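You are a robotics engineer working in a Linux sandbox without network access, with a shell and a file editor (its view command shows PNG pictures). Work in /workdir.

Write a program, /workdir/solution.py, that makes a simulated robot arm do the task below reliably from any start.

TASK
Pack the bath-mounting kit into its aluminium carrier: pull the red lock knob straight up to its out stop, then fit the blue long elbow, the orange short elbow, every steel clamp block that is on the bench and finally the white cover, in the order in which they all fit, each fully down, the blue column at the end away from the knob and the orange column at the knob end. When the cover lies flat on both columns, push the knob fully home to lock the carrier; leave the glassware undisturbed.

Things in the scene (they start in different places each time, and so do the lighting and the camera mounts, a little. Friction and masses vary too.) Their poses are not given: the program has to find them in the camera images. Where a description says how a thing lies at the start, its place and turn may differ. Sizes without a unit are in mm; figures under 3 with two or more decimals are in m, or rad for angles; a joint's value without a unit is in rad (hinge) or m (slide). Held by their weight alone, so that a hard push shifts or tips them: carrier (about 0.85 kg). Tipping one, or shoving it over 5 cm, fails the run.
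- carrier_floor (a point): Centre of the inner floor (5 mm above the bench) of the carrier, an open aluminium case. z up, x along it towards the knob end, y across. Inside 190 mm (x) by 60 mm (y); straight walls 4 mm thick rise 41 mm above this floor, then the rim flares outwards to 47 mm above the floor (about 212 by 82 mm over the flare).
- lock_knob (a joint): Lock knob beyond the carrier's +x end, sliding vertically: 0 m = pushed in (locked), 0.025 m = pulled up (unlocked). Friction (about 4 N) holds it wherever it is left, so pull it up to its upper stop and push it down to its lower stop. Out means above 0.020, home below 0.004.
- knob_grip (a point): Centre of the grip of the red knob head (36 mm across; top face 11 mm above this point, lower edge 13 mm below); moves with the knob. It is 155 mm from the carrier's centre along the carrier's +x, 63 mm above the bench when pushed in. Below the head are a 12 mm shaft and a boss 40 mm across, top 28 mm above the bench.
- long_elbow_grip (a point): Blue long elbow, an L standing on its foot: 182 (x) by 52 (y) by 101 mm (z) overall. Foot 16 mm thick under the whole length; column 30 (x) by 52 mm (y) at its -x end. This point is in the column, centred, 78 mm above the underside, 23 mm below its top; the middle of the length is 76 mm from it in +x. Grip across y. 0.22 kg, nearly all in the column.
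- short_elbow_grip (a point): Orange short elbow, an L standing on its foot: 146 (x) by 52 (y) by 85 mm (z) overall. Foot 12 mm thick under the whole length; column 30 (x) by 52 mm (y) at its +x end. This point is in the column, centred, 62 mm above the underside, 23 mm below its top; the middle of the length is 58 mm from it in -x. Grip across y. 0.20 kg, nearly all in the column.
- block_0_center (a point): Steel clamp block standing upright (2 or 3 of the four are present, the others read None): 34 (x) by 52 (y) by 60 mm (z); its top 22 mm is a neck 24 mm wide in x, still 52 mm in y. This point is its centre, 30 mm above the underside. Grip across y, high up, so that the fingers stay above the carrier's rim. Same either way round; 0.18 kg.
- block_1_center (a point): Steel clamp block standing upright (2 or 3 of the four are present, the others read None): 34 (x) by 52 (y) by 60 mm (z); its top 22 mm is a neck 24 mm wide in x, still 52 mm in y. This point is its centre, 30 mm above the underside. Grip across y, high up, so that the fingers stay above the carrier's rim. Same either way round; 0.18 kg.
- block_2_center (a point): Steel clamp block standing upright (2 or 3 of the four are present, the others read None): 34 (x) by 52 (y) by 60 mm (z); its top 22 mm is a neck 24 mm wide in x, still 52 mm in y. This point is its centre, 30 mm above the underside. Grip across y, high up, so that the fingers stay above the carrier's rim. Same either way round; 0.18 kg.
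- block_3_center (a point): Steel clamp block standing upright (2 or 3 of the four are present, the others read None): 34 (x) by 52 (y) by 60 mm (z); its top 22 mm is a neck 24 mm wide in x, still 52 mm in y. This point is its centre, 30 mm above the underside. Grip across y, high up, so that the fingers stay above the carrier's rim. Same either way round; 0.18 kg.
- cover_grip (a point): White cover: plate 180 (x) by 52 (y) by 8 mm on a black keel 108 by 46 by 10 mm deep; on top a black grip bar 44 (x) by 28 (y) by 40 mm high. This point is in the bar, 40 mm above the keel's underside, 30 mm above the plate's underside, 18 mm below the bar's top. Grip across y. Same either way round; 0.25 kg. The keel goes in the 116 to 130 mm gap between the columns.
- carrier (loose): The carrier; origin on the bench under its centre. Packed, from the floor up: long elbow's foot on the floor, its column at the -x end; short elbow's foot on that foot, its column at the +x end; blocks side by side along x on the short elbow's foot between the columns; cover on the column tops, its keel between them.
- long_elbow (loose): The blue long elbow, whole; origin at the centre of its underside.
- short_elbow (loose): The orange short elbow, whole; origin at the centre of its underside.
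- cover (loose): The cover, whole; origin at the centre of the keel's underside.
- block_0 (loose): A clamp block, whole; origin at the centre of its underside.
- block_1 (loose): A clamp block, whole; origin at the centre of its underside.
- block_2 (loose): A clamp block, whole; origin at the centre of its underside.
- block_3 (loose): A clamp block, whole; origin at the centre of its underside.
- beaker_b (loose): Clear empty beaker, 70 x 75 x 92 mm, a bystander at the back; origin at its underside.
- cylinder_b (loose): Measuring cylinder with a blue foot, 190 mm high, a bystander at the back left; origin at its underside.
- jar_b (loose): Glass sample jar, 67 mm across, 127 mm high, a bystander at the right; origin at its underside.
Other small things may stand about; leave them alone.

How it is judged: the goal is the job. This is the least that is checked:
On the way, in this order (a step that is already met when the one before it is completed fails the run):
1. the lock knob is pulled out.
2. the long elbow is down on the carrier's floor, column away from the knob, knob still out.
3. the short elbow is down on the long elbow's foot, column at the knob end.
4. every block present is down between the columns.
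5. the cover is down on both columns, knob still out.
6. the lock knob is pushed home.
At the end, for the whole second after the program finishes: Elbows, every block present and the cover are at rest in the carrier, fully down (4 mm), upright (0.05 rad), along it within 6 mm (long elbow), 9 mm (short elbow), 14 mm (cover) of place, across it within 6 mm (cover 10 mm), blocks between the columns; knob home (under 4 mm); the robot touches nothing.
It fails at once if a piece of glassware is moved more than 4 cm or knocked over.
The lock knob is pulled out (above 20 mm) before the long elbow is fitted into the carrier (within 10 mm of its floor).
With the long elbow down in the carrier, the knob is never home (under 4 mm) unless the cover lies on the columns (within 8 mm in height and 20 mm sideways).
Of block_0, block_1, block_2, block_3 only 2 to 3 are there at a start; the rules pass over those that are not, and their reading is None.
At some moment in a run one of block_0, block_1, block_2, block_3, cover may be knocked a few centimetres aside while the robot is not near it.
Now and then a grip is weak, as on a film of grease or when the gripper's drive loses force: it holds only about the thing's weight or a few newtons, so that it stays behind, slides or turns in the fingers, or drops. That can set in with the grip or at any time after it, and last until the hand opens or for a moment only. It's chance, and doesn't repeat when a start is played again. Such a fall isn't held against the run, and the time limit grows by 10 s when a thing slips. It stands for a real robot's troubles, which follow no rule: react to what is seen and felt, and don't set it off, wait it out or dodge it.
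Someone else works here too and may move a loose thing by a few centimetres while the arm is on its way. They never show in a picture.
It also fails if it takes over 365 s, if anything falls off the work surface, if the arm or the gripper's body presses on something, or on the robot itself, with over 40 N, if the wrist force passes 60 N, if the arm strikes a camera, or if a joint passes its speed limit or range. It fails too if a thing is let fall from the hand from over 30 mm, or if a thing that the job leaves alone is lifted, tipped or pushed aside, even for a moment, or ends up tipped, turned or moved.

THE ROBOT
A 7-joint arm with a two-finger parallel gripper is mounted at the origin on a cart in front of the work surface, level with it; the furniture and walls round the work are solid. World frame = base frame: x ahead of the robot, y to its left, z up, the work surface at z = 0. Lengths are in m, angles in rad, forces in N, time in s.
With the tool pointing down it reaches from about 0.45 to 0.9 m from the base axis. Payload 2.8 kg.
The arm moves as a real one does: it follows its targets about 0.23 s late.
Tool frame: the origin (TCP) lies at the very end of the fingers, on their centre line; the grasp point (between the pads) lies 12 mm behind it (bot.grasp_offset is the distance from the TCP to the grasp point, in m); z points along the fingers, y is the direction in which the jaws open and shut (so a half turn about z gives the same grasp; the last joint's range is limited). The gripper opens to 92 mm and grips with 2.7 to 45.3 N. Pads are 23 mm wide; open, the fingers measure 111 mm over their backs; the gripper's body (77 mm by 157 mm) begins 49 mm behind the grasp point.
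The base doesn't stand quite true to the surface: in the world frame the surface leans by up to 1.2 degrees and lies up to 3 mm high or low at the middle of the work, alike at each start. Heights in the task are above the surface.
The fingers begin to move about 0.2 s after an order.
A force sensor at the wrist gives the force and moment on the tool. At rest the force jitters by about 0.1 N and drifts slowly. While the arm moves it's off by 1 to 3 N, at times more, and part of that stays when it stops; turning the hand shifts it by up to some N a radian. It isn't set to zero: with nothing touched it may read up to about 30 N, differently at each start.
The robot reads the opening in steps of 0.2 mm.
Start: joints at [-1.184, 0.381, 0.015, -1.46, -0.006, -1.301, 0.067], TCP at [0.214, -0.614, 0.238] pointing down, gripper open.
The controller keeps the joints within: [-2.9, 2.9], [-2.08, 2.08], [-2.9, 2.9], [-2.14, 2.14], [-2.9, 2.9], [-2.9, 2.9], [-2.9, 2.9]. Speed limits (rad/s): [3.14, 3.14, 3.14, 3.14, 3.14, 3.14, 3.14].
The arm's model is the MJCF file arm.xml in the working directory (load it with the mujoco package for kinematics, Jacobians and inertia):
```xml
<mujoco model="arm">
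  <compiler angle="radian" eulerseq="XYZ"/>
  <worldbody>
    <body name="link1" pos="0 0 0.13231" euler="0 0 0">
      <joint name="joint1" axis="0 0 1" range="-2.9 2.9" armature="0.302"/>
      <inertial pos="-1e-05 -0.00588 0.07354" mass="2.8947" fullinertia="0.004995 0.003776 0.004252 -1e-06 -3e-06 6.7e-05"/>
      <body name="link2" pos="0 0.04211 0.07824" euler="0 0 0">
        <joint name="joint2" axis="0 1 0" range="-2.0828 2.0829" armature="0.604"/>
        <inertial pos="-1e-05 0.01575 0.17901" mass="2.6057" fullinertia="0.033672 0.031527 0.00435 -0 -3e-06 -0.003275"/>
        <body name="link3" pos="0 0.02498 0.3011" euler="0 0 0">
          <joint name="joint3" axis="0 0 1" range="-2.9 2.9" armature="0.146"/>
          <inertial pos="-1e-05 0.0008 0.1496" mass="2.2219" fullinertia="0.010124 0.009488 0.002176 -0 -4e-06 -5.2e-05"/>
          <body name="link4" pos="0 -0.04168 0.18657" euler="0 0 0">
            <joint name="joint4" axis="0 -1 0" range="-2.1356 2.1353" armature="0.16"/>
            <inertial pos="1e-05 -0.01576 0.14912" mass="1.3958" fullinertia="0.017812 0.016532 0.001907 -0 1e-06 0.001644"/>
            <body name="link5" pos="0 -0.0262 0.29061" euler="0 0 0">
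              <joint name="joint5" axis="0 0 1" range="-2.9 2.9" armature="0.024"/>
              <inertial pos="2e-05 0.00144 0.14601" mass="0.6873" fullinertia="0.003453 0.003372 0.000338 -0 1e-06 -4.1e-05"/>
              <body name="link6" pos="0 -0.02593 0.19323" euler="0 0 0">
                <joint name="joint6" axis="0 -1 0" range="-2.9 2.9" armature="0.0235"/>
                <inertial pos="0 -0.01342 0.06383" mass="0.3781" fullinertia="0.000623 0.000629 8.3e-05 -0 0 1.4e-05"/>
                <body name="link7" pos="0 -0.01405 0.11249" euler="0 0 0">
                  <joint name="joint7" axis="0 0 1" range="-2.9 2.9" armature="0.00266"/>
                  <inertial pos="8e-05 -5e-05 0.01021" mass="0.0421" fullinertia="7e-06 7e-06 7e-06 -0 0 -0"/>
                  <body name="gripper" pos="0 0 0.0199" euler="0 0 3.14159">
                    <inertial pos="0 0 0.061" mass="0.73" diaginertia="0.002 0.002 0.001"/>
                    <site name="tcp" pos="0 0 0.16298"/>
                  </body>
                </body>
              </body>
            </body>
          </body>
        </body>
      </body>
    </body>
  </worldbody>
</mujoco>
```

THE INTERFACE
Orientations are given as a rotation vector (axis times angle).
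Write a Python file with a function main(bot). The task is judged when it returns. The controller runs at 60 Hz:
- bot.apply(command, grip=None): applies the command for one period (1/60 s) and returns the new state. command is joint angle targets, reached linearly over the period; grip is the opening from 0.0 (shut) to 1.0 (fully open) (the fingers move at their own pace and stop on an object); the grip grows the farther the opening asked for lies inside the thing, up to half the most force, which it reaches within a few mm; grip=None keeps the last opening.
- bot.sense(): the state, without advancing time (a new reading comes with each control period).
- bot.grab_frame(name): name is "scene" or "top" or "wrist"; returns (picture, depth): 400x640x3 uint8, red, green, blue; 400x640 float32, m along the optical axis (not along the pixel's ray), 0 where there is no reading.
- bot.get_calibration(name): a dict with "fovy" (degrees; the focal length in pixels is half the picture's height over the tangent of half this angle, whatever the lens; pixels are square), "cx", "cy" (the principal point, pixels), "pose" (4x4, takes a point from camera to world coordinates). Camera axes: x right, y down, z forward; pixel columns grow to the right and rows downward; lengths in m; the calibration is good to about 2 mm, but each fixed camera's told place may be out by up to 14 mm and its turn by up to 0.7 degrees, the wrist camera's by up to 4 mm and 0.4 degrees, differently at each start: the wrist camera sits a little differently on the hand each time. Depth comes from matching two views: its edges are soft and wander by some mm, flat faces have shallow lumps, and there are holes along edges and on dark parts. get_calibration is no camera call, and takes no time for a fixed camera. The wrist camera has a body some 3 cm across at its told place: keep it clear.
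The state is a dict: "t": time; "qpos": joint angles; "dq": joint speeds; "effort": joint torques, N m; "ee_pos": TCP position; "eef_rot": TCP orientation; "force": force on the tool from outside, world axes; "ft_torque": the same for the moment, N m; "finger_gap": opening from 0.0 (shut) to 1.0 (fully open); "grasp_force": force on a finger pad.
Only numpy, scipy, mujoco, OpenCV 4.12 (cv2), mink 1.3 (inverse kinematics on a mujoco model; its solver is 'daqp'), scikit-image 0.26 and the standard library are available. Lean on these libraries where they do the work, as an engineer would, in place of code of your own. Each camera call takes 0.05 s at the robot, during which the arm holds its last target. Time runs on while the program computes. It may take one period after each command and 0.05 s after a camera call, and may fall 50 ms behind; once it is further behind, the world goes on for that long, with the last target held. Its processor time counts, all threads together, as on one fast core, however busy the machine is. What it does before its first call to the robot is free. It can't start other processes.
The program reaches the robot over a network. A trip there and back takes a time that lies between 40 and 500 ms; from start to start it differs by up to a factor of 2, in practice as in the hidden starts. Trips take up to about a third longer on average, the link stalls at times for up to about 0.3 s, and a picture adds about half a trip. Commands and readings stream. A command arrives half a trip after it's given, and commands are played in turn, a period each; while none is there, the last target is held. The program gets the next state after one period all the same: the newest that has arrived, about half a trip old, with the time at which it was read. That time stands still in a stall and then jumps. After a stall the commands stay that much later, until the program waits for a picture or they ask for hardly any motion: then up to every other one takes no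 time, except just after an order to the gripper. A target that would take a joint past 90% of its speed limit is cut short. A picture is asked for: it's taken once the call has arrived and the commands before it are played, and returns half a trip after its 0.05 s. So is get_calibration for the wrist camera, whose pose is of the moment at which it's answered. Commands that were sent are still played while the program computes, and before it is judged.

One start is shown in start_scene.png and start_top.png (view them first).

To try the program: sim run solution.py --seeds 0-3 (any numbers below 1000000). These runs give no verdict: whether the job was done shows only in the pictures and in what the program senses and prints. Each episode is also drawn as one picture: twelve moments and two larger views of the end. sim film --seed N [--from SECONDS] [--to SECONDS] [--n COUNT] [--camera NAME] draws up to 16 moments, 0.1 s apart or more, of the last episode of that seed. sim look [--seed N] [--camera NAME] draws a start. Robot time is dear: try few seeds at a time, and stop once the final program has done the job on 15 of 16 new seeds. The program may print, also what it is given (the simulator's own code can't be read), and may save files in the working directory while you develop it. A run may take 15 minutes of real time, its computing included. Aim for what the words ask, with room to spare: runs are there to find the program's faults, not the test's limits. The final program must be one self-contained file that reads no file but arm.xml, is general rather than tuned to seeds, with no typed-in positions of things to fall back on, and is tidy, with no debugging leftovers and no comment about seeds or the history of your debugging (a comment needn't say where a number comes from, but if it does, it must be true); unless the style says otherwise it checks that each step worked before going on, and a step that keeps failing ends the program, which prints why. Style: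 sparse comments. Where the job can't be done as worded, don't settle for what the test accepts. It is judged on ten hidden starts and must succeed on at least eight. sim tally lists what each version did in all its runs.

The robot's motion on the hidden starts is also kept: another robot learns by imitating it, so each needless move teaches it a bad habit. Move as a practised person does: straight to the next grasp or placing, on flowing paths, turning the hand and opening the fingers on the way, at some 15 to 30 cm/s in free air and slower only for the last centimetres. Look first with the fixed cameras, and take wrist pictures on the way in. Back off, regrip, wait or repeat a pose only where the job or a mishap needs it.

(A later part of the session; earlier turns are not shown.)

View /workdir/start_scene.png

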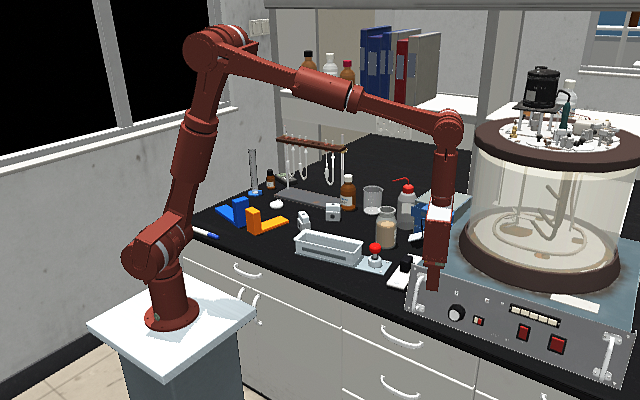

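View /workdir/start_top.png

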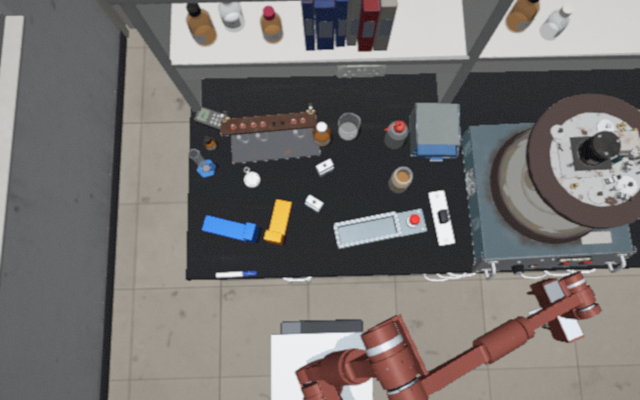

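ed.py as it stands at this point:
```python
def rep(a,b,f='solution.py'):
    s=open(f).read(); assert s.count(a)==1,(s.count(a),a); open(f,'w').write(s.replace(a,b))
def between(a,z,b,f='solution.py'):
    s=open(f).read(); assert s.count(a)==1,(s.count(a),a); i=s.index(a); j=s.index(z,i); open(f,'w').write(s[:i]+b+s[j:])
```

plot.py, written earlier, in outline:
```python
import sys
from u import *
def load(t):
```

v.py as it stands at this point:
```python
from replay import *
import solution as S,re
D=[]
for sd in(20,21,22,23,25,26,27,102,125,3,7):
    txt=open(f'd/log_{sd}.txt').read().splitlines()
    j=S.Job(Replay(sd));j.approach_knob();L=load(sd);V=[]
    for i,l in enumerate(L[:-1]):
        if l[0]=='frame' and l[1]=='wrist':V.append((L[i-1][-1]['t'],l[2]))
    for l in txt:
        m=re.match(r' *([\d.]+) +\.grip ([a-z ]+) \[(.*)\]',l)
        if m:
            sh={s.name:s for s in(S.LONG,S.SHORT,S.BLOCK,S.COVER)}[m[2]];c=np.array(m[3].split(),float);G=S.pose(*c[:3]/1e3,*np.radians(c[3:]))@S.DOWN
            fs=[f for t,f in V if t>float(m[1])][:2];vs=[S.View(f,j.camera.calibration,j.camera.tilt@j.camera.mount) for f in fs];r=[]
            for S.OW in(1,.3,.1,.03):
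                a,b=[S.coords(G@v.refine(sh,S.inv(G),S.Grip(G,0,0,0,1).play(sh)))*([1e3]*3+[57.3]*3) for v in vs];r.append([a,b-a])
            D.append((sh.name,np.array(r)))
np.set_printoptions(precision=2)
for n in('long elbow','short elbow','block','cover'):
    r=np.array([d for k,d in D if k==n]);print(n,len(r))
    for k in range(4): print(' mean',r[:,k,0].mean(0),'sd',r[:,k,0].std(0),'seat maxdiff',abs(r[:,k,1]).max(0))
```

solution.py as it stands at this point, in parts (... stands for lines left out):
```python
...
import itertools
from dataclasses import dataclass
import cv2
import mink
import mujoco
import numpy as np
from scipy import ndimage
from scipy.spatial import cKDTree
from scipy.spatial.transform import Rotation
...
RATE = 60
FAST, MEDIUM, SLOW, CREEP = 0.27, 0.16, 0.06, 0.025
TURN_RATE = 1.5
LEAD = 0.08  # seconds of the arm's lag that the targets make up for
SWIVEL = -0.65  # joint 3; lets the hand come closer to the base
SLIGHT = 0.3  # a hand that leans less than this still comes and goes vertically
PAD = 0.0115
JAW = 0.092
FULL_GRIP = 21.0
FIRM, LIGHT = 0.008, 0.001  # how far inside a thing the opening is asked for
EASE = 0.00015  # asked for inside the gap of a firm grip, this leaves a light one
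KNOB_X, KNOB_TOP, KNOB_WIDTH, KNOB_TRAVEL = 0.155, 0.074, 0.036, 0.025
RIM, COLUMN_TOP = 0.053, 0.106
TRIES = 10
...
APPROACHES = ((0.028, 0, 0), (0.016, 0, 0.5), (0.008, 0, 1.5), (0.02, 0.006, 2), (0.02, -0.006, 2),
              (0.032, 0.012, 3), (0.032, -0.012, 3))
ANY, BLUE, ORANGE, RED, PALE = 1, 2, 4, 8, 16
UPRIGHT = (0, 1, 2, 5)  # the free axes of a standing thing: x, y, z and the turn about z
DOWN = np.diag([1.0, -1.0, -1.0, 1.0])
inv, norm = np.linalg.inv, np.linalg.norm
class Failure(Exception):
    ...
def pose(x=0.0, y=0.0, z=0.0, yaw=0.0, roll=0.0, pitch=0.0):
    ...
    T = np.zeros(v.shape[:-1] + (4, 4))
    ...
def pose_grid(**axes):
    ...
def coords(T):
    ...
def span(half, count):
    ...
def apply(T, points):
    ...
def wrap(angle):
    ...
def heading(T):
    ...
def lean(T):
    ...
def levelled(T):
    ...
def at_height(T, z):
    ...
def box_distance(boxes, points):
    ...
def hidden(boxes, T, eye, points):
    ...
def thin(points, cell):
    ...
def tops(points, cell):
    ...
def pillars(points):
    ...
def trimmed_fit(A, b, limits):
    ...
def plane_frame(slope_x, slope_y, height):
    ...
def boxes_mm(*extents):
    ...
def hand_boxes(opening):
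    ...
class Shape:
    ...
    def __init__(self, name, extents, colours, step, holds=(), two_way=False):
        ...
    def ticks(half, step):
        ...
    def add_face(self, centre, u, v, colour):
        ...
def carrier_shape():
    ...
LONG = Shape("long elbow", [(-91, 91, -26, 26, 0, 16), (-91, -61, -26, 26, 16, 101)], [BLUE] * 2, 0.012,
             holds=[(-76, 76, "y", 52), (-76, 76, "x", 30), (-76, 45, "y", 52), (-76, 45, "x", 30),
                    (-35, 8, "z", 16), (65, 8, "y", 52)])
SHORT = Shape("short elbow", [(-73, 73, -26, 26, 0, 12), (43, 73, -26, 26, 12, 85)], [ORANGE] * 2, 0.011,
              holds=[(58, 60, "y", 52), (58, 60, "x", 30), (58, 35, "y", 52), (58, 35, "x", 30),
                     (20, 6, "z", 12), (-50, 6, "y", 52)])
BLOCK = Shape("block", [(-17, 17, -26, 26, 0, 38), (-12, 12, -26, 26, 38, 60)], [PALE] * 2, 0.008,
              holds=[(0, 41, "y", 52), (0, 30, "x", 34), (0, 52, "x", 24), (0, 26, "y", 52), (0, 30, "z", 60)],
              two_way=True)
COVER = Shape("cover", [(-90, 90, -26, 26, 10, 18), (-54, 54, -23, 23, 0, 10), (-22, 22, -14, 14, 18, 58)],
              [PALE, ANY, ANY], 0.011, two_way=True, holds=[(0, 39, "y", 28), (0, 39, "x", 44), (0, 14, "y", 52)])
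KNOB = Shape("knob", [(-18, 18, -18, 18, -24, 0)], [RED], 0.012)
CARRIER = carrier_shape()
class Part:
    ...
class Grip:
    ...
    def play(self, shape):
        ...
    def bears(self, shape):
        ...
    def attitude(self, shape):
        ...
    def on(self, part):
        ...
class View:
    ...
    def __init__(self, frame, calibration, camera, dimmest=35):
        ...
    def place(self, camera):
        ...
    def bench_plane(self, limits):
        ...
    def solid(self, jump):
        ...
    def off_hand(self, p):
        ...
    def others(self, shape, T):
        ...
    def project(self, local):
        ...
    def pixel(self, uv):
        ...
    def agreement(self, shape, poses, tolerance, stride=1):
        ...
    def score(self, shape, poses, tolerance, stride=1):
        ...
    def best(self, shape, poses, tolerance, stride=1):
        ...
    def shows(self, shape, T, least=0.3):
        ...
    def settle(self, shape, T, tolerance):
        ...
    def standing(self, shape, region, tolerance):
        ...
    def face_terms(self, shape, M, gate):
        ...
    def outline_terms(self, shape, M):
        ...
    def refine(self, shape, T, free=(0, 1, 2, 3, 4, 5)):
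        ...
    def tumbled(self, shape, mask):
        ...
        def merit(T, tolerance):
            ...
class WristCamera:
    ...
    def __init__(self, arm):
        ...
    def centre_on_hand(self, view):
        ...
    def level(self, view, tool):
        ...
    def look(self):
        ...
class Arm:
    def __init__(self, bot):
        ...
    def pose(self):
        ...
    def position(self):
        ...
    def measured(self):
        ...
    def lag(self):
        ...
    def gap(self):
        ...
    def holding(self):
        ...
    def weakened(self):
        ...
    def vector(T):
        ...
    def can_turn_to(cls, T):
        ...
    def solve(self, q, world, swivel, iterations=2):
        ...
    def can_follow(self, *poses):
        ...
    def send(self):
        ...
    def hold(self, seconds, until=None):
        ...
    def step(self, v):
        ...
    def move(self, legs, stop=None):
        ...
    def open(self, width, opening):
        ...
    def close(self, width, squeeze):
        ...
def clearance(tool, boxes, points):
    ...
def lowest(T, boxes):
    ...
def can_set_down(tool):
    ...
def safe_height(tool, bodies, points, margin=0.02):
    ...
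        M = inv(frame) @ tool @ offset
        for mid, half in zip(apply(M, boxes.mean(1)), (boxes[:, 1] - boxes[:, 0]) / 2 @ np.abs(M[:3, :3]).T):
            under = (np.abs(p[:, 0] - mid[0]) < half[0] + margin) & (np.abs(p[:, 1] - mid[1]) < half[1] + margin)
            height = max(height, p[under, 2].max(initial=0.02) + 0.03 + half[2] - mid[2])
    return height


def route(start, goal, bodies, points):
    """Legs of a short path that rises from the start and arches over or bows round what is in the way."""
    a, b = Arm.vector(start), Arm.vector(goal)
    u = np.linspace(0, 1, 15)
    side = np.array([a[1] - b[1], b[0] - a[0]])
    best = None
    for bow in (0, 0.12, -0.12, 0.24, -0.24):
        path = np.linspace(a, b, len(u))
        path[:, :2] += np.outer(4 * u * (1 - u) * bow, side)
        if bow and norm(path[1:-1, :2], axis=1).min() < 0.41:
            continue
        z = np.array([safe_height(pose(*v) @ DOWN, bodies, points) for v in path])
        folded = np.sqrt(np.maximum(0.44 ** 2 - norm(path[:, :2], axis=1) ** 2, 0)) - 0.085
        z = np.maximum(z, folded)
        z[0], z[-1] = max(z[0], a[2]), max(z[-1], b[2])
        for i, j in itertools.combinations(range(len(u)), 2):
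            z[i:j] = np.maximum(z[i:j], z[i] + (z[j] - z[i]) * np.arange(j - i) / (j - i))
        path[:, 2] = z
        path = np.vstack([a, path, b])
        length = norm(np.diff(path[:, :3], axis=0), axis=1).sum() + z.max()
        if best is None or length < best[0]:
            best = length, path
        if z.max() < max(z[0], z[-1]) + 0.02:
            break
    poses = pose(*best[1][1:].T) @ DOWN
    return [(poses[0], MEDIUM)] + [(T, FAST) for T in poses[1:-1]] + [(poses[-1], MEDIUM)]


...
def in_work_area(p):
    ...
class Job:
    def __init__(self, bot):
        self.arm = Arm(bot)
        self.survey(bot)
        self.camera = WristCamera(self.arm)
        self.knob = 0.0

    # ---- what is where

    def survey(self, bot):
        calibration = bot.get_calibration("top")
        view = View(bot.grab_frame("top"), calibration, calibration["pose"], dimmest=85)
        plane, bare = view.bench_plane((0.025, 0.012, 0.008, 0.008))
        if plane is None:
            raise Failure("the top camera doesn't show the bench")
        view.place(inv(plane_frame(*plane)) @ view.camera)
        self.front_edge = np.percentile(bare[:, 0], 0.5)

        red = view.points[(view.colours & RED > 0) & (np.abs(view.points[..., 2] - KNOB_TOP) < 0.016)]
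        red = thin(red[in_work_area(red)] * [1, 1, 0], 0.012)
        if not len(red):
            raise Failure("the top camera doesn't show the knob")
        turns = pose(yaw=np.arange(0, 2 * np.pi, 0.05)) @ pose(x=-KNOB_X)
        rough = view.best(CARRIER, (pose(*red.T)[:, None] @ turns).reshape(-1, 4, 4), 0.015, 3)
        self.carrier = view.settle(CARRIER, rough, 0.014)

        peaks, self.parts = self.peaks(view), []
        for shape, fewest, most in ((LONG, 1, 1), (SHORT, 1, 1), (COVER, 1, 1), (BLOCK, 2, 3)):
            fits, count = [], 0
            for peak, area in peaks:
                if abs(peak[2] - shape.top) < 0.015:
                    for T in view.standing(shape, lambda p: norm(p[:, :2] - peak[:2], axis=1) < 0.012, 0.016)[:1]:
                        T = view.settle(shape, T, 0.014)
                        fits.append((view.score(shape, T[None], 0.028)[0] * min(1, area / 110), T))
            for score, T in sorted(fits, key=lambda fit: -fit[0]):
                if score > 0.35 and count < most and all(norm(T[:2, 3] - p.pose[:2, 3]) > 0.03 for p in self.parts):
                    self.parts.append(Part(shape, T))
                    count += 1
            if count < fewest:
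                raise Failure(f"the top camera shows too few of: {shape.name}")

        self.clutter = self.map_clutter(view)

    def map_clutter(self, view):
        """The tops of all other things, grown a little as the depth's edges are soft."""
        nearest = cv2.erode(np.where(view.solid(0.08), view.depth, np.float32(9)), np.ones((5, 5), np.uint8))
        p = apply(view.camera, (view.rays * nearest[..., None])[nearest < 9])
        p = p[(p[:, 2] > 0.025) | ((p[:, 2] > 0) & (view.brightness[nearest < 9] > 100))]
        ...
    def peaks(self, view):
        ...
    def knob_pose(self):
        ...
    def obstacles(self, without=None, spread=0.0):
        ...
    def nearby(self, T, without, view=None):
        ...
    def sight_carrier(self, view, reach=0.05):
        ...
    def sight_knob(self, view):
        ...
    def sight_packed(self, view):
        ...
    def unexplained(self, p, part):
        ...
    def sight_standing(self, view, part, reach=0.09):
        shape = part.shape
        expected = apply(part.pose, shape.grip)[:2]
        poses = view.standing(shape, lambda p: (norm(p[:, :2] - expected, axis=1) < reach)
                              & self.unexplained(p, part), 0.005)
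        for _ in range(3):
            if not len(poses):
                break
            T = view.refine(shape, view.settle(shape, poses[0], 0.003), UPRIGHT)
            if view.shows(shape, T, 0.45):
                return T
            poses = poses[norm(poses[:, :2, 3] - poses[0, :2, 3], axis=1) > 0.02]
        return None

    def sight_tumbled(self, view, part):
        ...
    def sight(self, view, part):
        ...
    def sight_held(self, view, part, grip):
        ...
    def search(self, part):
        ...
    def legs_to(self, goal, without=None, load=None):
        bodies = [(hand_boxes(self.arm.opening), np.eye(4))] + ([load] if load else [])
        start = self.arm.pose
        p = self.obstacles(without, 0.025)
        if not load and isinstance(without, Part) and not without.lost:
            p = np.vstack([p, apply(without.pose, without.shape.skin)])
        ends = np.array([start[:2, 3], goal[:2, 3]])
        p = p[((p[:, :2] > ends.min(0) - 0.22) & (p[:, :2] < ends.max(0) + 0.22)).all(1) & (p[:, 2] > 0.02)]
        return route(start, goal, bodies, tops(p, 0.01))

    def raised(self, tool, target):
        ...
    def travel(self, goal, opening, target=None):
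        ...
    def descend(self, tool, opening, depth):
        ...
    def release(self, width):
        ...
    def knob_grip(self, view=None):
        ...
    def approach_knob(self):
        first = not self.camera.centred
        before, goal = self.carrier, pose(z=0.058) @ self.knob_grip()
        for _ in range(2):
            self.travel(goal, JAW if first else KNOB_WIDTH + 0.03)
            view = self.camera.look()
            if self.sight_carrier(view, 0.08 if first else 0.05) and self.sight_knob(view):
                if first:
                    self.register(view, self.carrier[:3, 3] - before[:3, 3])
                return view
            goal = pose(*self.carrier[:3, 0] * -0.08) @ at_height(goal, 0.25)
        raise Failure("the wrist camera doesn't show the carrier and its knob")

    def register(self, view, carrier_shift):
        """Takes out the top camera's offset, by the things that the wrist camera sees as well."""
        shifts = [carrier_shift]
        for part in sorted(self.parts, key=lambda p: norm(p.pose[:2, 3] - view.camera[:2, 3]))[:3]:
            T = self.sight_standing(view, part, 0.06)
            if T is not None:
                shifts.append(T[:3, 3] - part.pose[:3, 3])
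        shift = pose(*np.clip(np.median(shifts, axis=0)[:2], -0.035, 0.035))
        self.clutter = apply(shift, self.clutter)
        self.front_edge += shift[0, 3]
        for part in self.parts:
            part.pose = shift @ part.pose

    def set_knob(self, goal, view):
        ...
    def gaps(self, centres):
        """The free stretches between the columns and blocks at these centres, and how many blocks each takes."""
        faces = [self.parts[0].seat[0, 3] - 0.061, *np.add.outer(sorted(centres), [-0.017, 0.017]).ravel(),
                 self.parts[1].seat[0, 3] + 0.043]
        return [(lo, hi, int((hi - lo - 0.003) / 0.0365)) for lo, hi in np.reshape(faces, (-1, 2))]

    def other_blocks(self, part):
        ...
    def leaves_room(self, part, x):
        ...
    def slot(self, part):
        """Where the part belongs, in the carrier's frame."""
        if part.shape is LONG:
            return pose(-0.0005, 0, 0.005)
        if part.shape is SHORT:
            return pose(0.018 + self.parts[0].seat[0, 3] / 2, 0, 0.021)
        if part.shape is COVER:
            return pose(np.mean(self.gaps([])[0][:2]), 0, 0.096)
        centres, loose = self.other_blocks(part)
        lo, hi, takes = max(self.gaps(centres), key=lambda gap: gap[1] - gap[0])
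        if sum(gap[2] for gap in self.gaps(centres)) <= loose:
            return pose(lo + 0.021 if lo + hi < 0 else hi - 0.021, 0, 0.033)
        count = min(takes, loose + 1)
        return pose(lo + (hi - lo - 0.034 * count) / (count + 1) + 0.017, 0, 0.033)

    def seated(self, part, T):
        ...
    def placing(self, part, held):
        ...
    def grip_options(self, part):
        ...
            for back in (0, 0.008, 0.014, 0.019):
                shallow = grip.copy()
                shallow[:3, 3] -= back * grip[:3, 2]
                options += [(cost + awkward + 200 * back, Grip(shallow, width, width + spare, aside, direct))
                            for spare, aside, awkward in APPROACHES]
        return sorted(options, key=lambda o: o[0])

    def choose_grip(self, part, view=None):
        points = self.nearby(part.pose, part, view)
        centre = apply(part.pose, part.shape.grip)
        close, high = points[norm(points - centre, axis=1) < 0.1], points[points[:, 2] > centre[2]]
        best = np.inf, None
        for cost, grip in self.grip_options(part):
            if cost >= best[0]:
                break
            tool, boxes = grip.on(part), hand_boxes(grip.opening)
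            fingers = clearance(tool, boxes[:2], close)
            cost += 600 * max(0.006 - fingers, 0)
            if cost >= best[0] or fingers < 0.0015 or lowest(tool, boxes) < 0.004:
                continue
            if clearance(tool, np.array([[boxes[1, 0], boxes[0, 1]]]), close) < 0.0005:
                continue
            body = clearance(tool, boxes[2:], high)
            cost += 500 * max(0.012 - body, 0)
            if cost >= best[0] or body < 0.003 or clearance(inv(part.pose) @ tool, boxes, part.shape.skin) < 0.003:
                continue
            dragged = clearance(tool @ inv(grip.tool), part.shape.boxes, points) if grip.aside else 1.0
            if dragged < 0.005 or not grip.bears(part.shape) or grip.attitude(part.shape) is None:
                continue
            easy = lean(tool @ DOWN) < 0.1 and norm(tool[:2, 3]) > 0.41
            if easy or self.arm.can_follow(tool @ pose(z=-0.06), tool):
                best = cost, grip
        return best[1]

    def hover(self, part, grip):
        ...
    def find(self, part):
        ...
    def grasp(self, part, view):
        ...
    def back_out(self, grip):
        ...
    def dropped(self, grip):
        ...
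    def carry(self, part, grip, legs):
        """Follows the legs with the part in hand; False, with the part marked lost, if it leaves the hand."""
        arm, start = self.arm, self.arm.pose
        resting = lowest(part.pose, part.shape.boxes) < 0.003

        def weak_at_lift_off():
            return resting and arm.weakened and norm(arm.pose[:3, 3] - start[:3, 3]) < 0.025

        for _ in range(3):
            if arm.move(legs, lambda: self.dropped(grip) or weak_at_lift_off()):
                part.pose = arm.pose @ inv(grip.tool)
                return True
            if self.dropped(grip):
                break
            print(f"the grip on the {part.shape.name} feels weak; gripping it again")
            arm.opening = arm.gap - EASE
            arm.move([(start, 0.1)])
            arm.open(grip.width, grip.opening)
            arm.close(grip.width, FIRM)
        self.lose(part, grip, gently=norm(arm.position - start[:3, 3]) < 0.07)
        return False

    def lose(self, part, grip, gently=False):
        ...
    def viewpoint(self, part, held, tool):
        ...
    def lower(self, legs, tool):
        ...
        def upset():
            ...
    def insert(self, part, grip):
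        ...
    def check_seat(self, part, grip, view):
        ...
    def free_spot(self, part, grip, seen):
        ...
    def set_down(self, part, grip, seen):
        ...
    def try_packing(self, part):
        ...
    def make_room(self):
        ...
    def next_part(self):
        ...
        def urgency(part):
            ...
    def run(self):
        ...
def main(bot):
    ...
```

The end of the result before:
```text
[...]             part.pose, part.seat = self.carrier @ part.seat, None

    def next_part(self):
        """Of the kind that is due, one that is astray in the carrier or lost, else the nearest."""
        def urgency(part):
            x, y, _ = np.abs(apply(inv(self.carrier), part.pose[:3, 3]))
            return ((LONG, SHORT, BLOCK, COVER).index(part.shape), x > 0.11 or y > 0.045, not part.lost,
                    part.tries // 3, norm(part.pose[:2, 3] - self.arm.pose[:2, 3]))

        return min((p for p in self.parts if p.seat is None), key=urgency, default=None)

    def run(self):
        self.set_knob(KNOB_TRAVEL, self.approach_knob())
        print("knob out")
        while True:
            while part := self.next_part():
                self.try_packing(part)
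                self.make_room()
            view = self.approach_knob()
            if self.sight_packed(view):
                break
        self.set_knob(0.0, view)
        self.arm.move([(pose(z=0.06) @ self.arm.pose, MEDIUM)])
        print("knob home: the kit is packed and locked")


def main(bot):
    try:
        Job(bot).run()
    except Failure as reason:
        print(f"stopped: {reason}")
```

```bash
cd /workdir; python - <<'E'
from ed import *
rep("def route(start, goal, bodies, points):","def route(start, goal, bodies, points, margin):")
rep("safe_height(pose(*v) @ DOWN, bodies, points) for","safe_height(pose(*v) @ DOWN, bodies, points, margin) for")
rep("route(start, goal, bodies, tops(p, 0.01))","route(start, goal, bodies, tops(p, 0.01), self.margin)")
rep("        self.knob = 0.0\n","        self.knob = 0.0\n        self.margin = 0.045  # round obstacles; wide until the top camera's offset is known\n")
rep("        self.front_edge += shift[0, 3]\n","        self.front_edge += shift[0, 3]\n        self.margin = 0.02\n")
rep('''self.knob_grip()
        for _ in range(2):
''','''self.knob_grip()
        if first:
            floor = safe_height(goal, [(hand_boxes(JAW), np.eye(4))], self.clutter, self.margin)
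            goal = at_height(goal, max(goal[2, 3], floor - 0.015))
        for _ in range(2):
''')
rep('''        for _ in range(3):
            if arm.move(legs, lambda: self.dropped(grip) or weak_at_lift_off()):''','''        for regrips in itertools.count():
            if arm.move(legs, lambda: self.dropped(grip) or (regrips < 3 and weak_at_lift_off())):''')
rep('''        """Follows the legs with the part in hand; False, with the part marked lost, if it leaves the hand."""''','''        """Follows the legs with the part in hand, regripping if the grip fades at lift-off. False if it is lost."""''')
rep("    def choose_grip(self, part, view=None):\n",'    def choose_grip(self, part, view=None):\n        """The handiest grip for which there is room; None if there is none."""\n')
rep("    def survey(self, bot):\n",'    def survey(self, bot):\n        """Finds the carrier, the parts and the clutter with the top camera."""\n')
s=open('solution.py').read().replace("self.parts[0]","self.long").replace("self.parts[1]","self.short").replace("\n        self.clutter = self.map_clutter(view)","        self.long, self.short = self.parts[:2]\n        self.clutter = self.map_clutter(view)");open('solution.py','w').write(s)
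E
cat > v.py <<'E'
exec(open('off3.py').read().split('ims=[]')[0])
class Stop(Exception):pass
out=[]
for i in range(100,148):
    j=S.Job(B(pickle.load(open(f't/{i}.pkl','rb'))))
    def mv(legs,stop=None):
        P=np.array([j.arm.pose[:3,3]]+[l[0][:3,3] for l in legs]);out.append((round(P[:,2].max(),2),round(P[-1,2],3),round(S.norm(np.diff(P,axis=0),axis=1).sum()/S.norm(P[-1]-P[0]),2)));raise Stop
    j.arm.move=mv
    try:j.approach_knob()
    except Stop:pass
print(np.array(out).T)
from plot import load
from scipy.ndimage import median_filter
for s in(3,4,7,11,20,21,22,23,24,25,26,27,102,107,125,131,144):
    A=[l[3] for l in load(s) if l[0]=='apply'];F=np.array([a['force'] for a in A]);F=median_filter(F,(3,1))-median_filter(F,(601,1));n=np.linalg.norm(F,axis=1);ev={}
    for a,f in zip(A,n):
        if f>6 and 8<a['t']<A[-1]['t']-2.6: k=int(a['t']);ev[k]=max(ev.get(k,(0,0)),(round(f),round(a['grasp_force'])))
    print(s,ev)
E
python v.py
```

```text
[[0.24  0.24  0.24  0.24  0.24  0.24  0.24  0.24  0.24  0.24  0.24  0.24
  0.24  0.24  0.24  0.24  0.24  0.24  0.24  0.24  0.24  0.24  0.24  0.24
  0.24  0.24  0.24  0.24  0.24  0.24  0.24  0.24  0.24  0.24  0.24  0.24
  0.24  0.24  0.24  0.24  0.24  0.24  0.24  0.24  0.24  0.24  0.24  0.24 ]
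 [0.111 0.111 0.111 0.111 0.111 0.111 0.111 0.111 0.111 0.111 0.111 0.111
  0.111 0.111 0.111 0.111 0.111 0.111 0.111 0.111 0.111 0.111 0.111 0.111
  0.111 0.111 0.111 0.111 0.111 0.111 0.111 0.111 0.111 0.111 0.111 0.111
  0.111 0.111 0.115 0.111 0.111 0.111 0.111 0.111 0.111 0.111 0.111 0.111]
 [1.    1.    1.    1.03  1.    1.    1.01  1.    1.    1.    1.01  1.
  1.    1.    1.    1.    1.    1.    1.    1.    1.    1.03  1.    1.
  1.    1.    1.    1.    1.    1.    1.    1.    1.    1.    1.    1.03
  1.    1.03  1.    1.    1.    1.03  1.    1.    1.    1.    1.04  1.   ]]
3 {29: (7, 8), 39: (6, 8), 51: (8, 8)}
4 {16: (8, 8), 28: (9, 8), 48: (6, 8)}
7 {30: (8, 8), 39: (7, 8)}
11 {17: (7, 8), 27: (9, 8), 37: (6, 8), 48: (6, 9)}
20 {46: (9, 8)}
21 {}
22 {17: (9, 8), 26: (10, 8), 36: (8, 8), 47: (9, 8), 56: (7, 11)}
23 {26: (8, 8), 36: (8, 8), 46: (7, 10), 56: (6, 8), 66: (7, 11), 67: (7, 11)}
24 {16: (11, 9), 27: (10, 8), 36: (13, 8), 37: (13, 8), 42: (16, 8), 48: (9, 8), 58: (9, 8), 68: (10, 10), 76: (7, 11), 85: (8, 8), 105: (6, 6), 111: (8, 4), 117: (6, 11)}
25 {61: (8, 8)}
26 {16: (14, 8), 36: (12, 8), 45: (7, 8), 56: (7, 11)}
27 {28: (9, 8), 37: (7, 8), 49: (8, 8), 69: (7, 11)}
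102 {28: (8, 11), 29: (8, 11), 40: (9, 8), 50: (6, 12), 68: (7, 8)}
107 {53: (11, 6), 55: (11, 6)}
125 {45: (6, 9), 46: (7, 9)}
131 {71: (6, 6), 72: (7, 6), 81: (7, 11)}
144 {16: (14, 8), 17: (14, 8), 18: (14, 8), 50: (17, 8)}
```

```bash
cd /workdir; awk 'length>120' solution.py; seq 500 515 | xargs -P4 -I{} sh -c 'sim run solution.py --seeds {} > d/f_{}.txt 2>&1'; cat d/f_5*.txt | grep -v 'packed$\|printed\|^1 run\|knob out\|drawn'; grep -c 'block packed' d/f_5*.txt | tr '\n' ' '; cp $(ls pics/film_*_500.png) b.png; python -c "import cv2;print(cv2.imread('b.png').shape)"
```

View /workdir/b.png

```text
seed 500: ran (77.97 s, 0.52 s of it while the program computed)
  peaks (forces smoothed over 0.04 s; joint_speed as a share of its limit): {'wrist_N': 13.32, 'joint_speed': 0.67}; upsets: ['long_elbow was moved 22 mm at 9.1 s']
    the grip on the block feels weak; gripping it again
    knob home: the kit is packed and locked
seed 501: ran (74.98 s, 6.17 s of it while the program computed)
  peaks (forces smoothed over 0.04 s; joint_speed as a share of its limit): {'wrist_N': 7.23, 'joint_speed': 0.55}; upsets: ['cover knocked at 12.2 s']
    the cover isn't where it was
    the hand can't get at the cover
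    the hand can't get at the cover
    the hand can't get at the cover
    the hand can't get at the cover
    the hand can't get at the cover
    the hand can't get at the cover
    the hand can't get at the cover
    the hand can't get at the cover
    the hand can't get at the cover
    stopped: the cover isn't packed after 10 tries
seed 502: ran (73.81 s, 0.62 s of it while the program computed)
  peaks (forces smoothed over 0.04 s; joint_speed as a share of its limit): {'wrist_N': 14.1, 'joint_speed': 0.57}; upsets: ['long_elbow was moved 20 mm at 8.5 s', 'block_1 knocked at 50.3 s']
    knob home: the kit is packed and locked
seed 503: ran (64.87 s, 0.55 s of it while the program computed)
  peaks (forces smoothed over 0.04 s; joint_speed as a share of its limit): {'wrist_N': 12.22, 'joint_speed': 0.31}
    knob home: the kit is packed and locked
seed 504: ran (76.68 s, 0.91 s of it while the program computed)
  peaks (forces smoothed over 0.04 s; joint_speed as a share of its limit): {'wrist_N': 14.71, 'joint_speed': 0.53}; upsets: ['block_0 knocked at 52.0 s']
    the grip on the block feels weak; gripping it again
    knob home: the kit is packed and locked
seed 505: ran (69.63 s, 0.26 s of it while the program computed)
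  peaks (forces smoothed over 0.04 s; joint_speed as a share of its limit): {'wrist_N': 14.43, 'joint_speed': 0.55}; upsets: ['cover knocked at 24.3 s']
    knob home: the kit is packed and locked
seed 506: ran (81.38 s, 0.5 s of it while the program computed)
  peaks (forces smoothed over 0.04 s; joint_speed as a share of its limit): {'wrist_N': 19.37, 'joint_speed': 0.58}; upsets: ['long_elbow was moved 34 mm at 2.3 s', 'cover knocked at 31.8 s']
    the grip on the short elbow feels weak; gripping it again
    the grip on the block feels weak; gripping it again
    knob home: the kit is packed and locked
seed 507: ran (68.96 s, 0.47 s of it while the program computed)
  peaks (forces smoothed over 0.04 s; joint_speed as a share of its limit): {'wrist_N': 17.58, 'joint_speed': 0.51}; upsets: ['block_3 knocked at 13.9 s']
    knob home: the kit is packed and locked
seed 508: ran (76.01 s, 0.46 s of it while the program computed)
  peaks (forces smoothed over 0.04 s; joint_speed as a share of its limit): {'wrist_N': 9.86, 'joint_speed': 0.59}; upsets: ['long_elbow was moved 34 mm at 2.2 s']
    knob home: the kit is packed and locked
seed 509: ran (97.29 s, 1.3 s of it while the program computed)
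  peaks (forces smoothed over 0.04 s; joint_speed as a share of its limit): {'wrist_N': 19.99, 'joint_speed': 0.5}; upsets: ['block_2 knocked at 16.7 s']
    the grip on the block feels weak; gripping it again
    setting the block down for a fresh grip
    a packed block is in the way of the next
    a packed block is in the way of the next
    a packed block is in the way of the next
    the grip on the block feels weak; gripping it again
    knob home: the kit is packed and locked
seed 510: ran (81.83 s, 0.45 s of it while the program computed)
  peaks (forces smoothed over 0.04 s; joint_speed as a share of its limit): {'wrist_N': 17.34, 'joint_speed': 0.58}; upsets: ['cover knocked at 39.5 s']
    the knob stands at -2 mm; gripping it again
    knob home: the kit is packed and locked
seed 511: ran (78.07 s, 0.5 s of it while the program computed)
  peaks (forces smoothed over 0.04 s; joint_speed as a share of its limit): {'wrist_N': 12.07, 'joint_speed': 0.63}
    knob home: the kit is packed and locked
seed 512: ran (73.26 s, 0.52 s of it while the program computed)
  peaks (forces smoothed over 0.04 s; joint_speed as a share of its limit): {'wrist_N': 10.06, 'joint_speed': 0.65}; upsets: ['block_1 knocked at 48.5 s']
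    knob home: the kit is packed and locked
seed 513: ran (64.77 s, 0.44 s of it while the program computed)
  peaks (forces smoothed over 0.04 s; joint_speed as a share of its limit): {'wrist_N': 12.39, 'joint_speed': 0.65}; upsets: ['long_elbow was moved 31 mm at 2.4 s']
    knob home: the kit is packed and locked
seed 514: ran (63.33 s, 0.38 s of it while the program computed)
  peaks (forces smoothed over 0.04 s; joint_speed as a share of its limit): {'wrist_N': 13.39, 'joint_speed': 0.7}
    knob home: the kit is packed and locked
seed 515: ran (77.25 s, 0.81 s of it while the program computed)
  peaks (forces smoothed over 0.04 s; joint_speed as a share of its limit): {'wrist_N': 10.99, 'joint_speed': 0.55}; upsets: ['block_1 knocked at 52.8 s']
    the block isn't down in its place
    knob home: the kit is packed and locked
d/f_500.txt:3 d/f_501.txt:2 d/f_502.txt:3 d/f_503.txt:2 d/f_504.txt:2 d/f_505.txt:2 d/f_506.txt:3 d/f_507.txt:2 d/f_508.txt:3 d/f_509.txt:6 d/f_510.txt:3 d/f_511.txt:3 d/f_512.txt:3 d/f_513.txt:2 d/f_514.txt:2 d/f_515.txt:3 (1125, 1200, 3)
```

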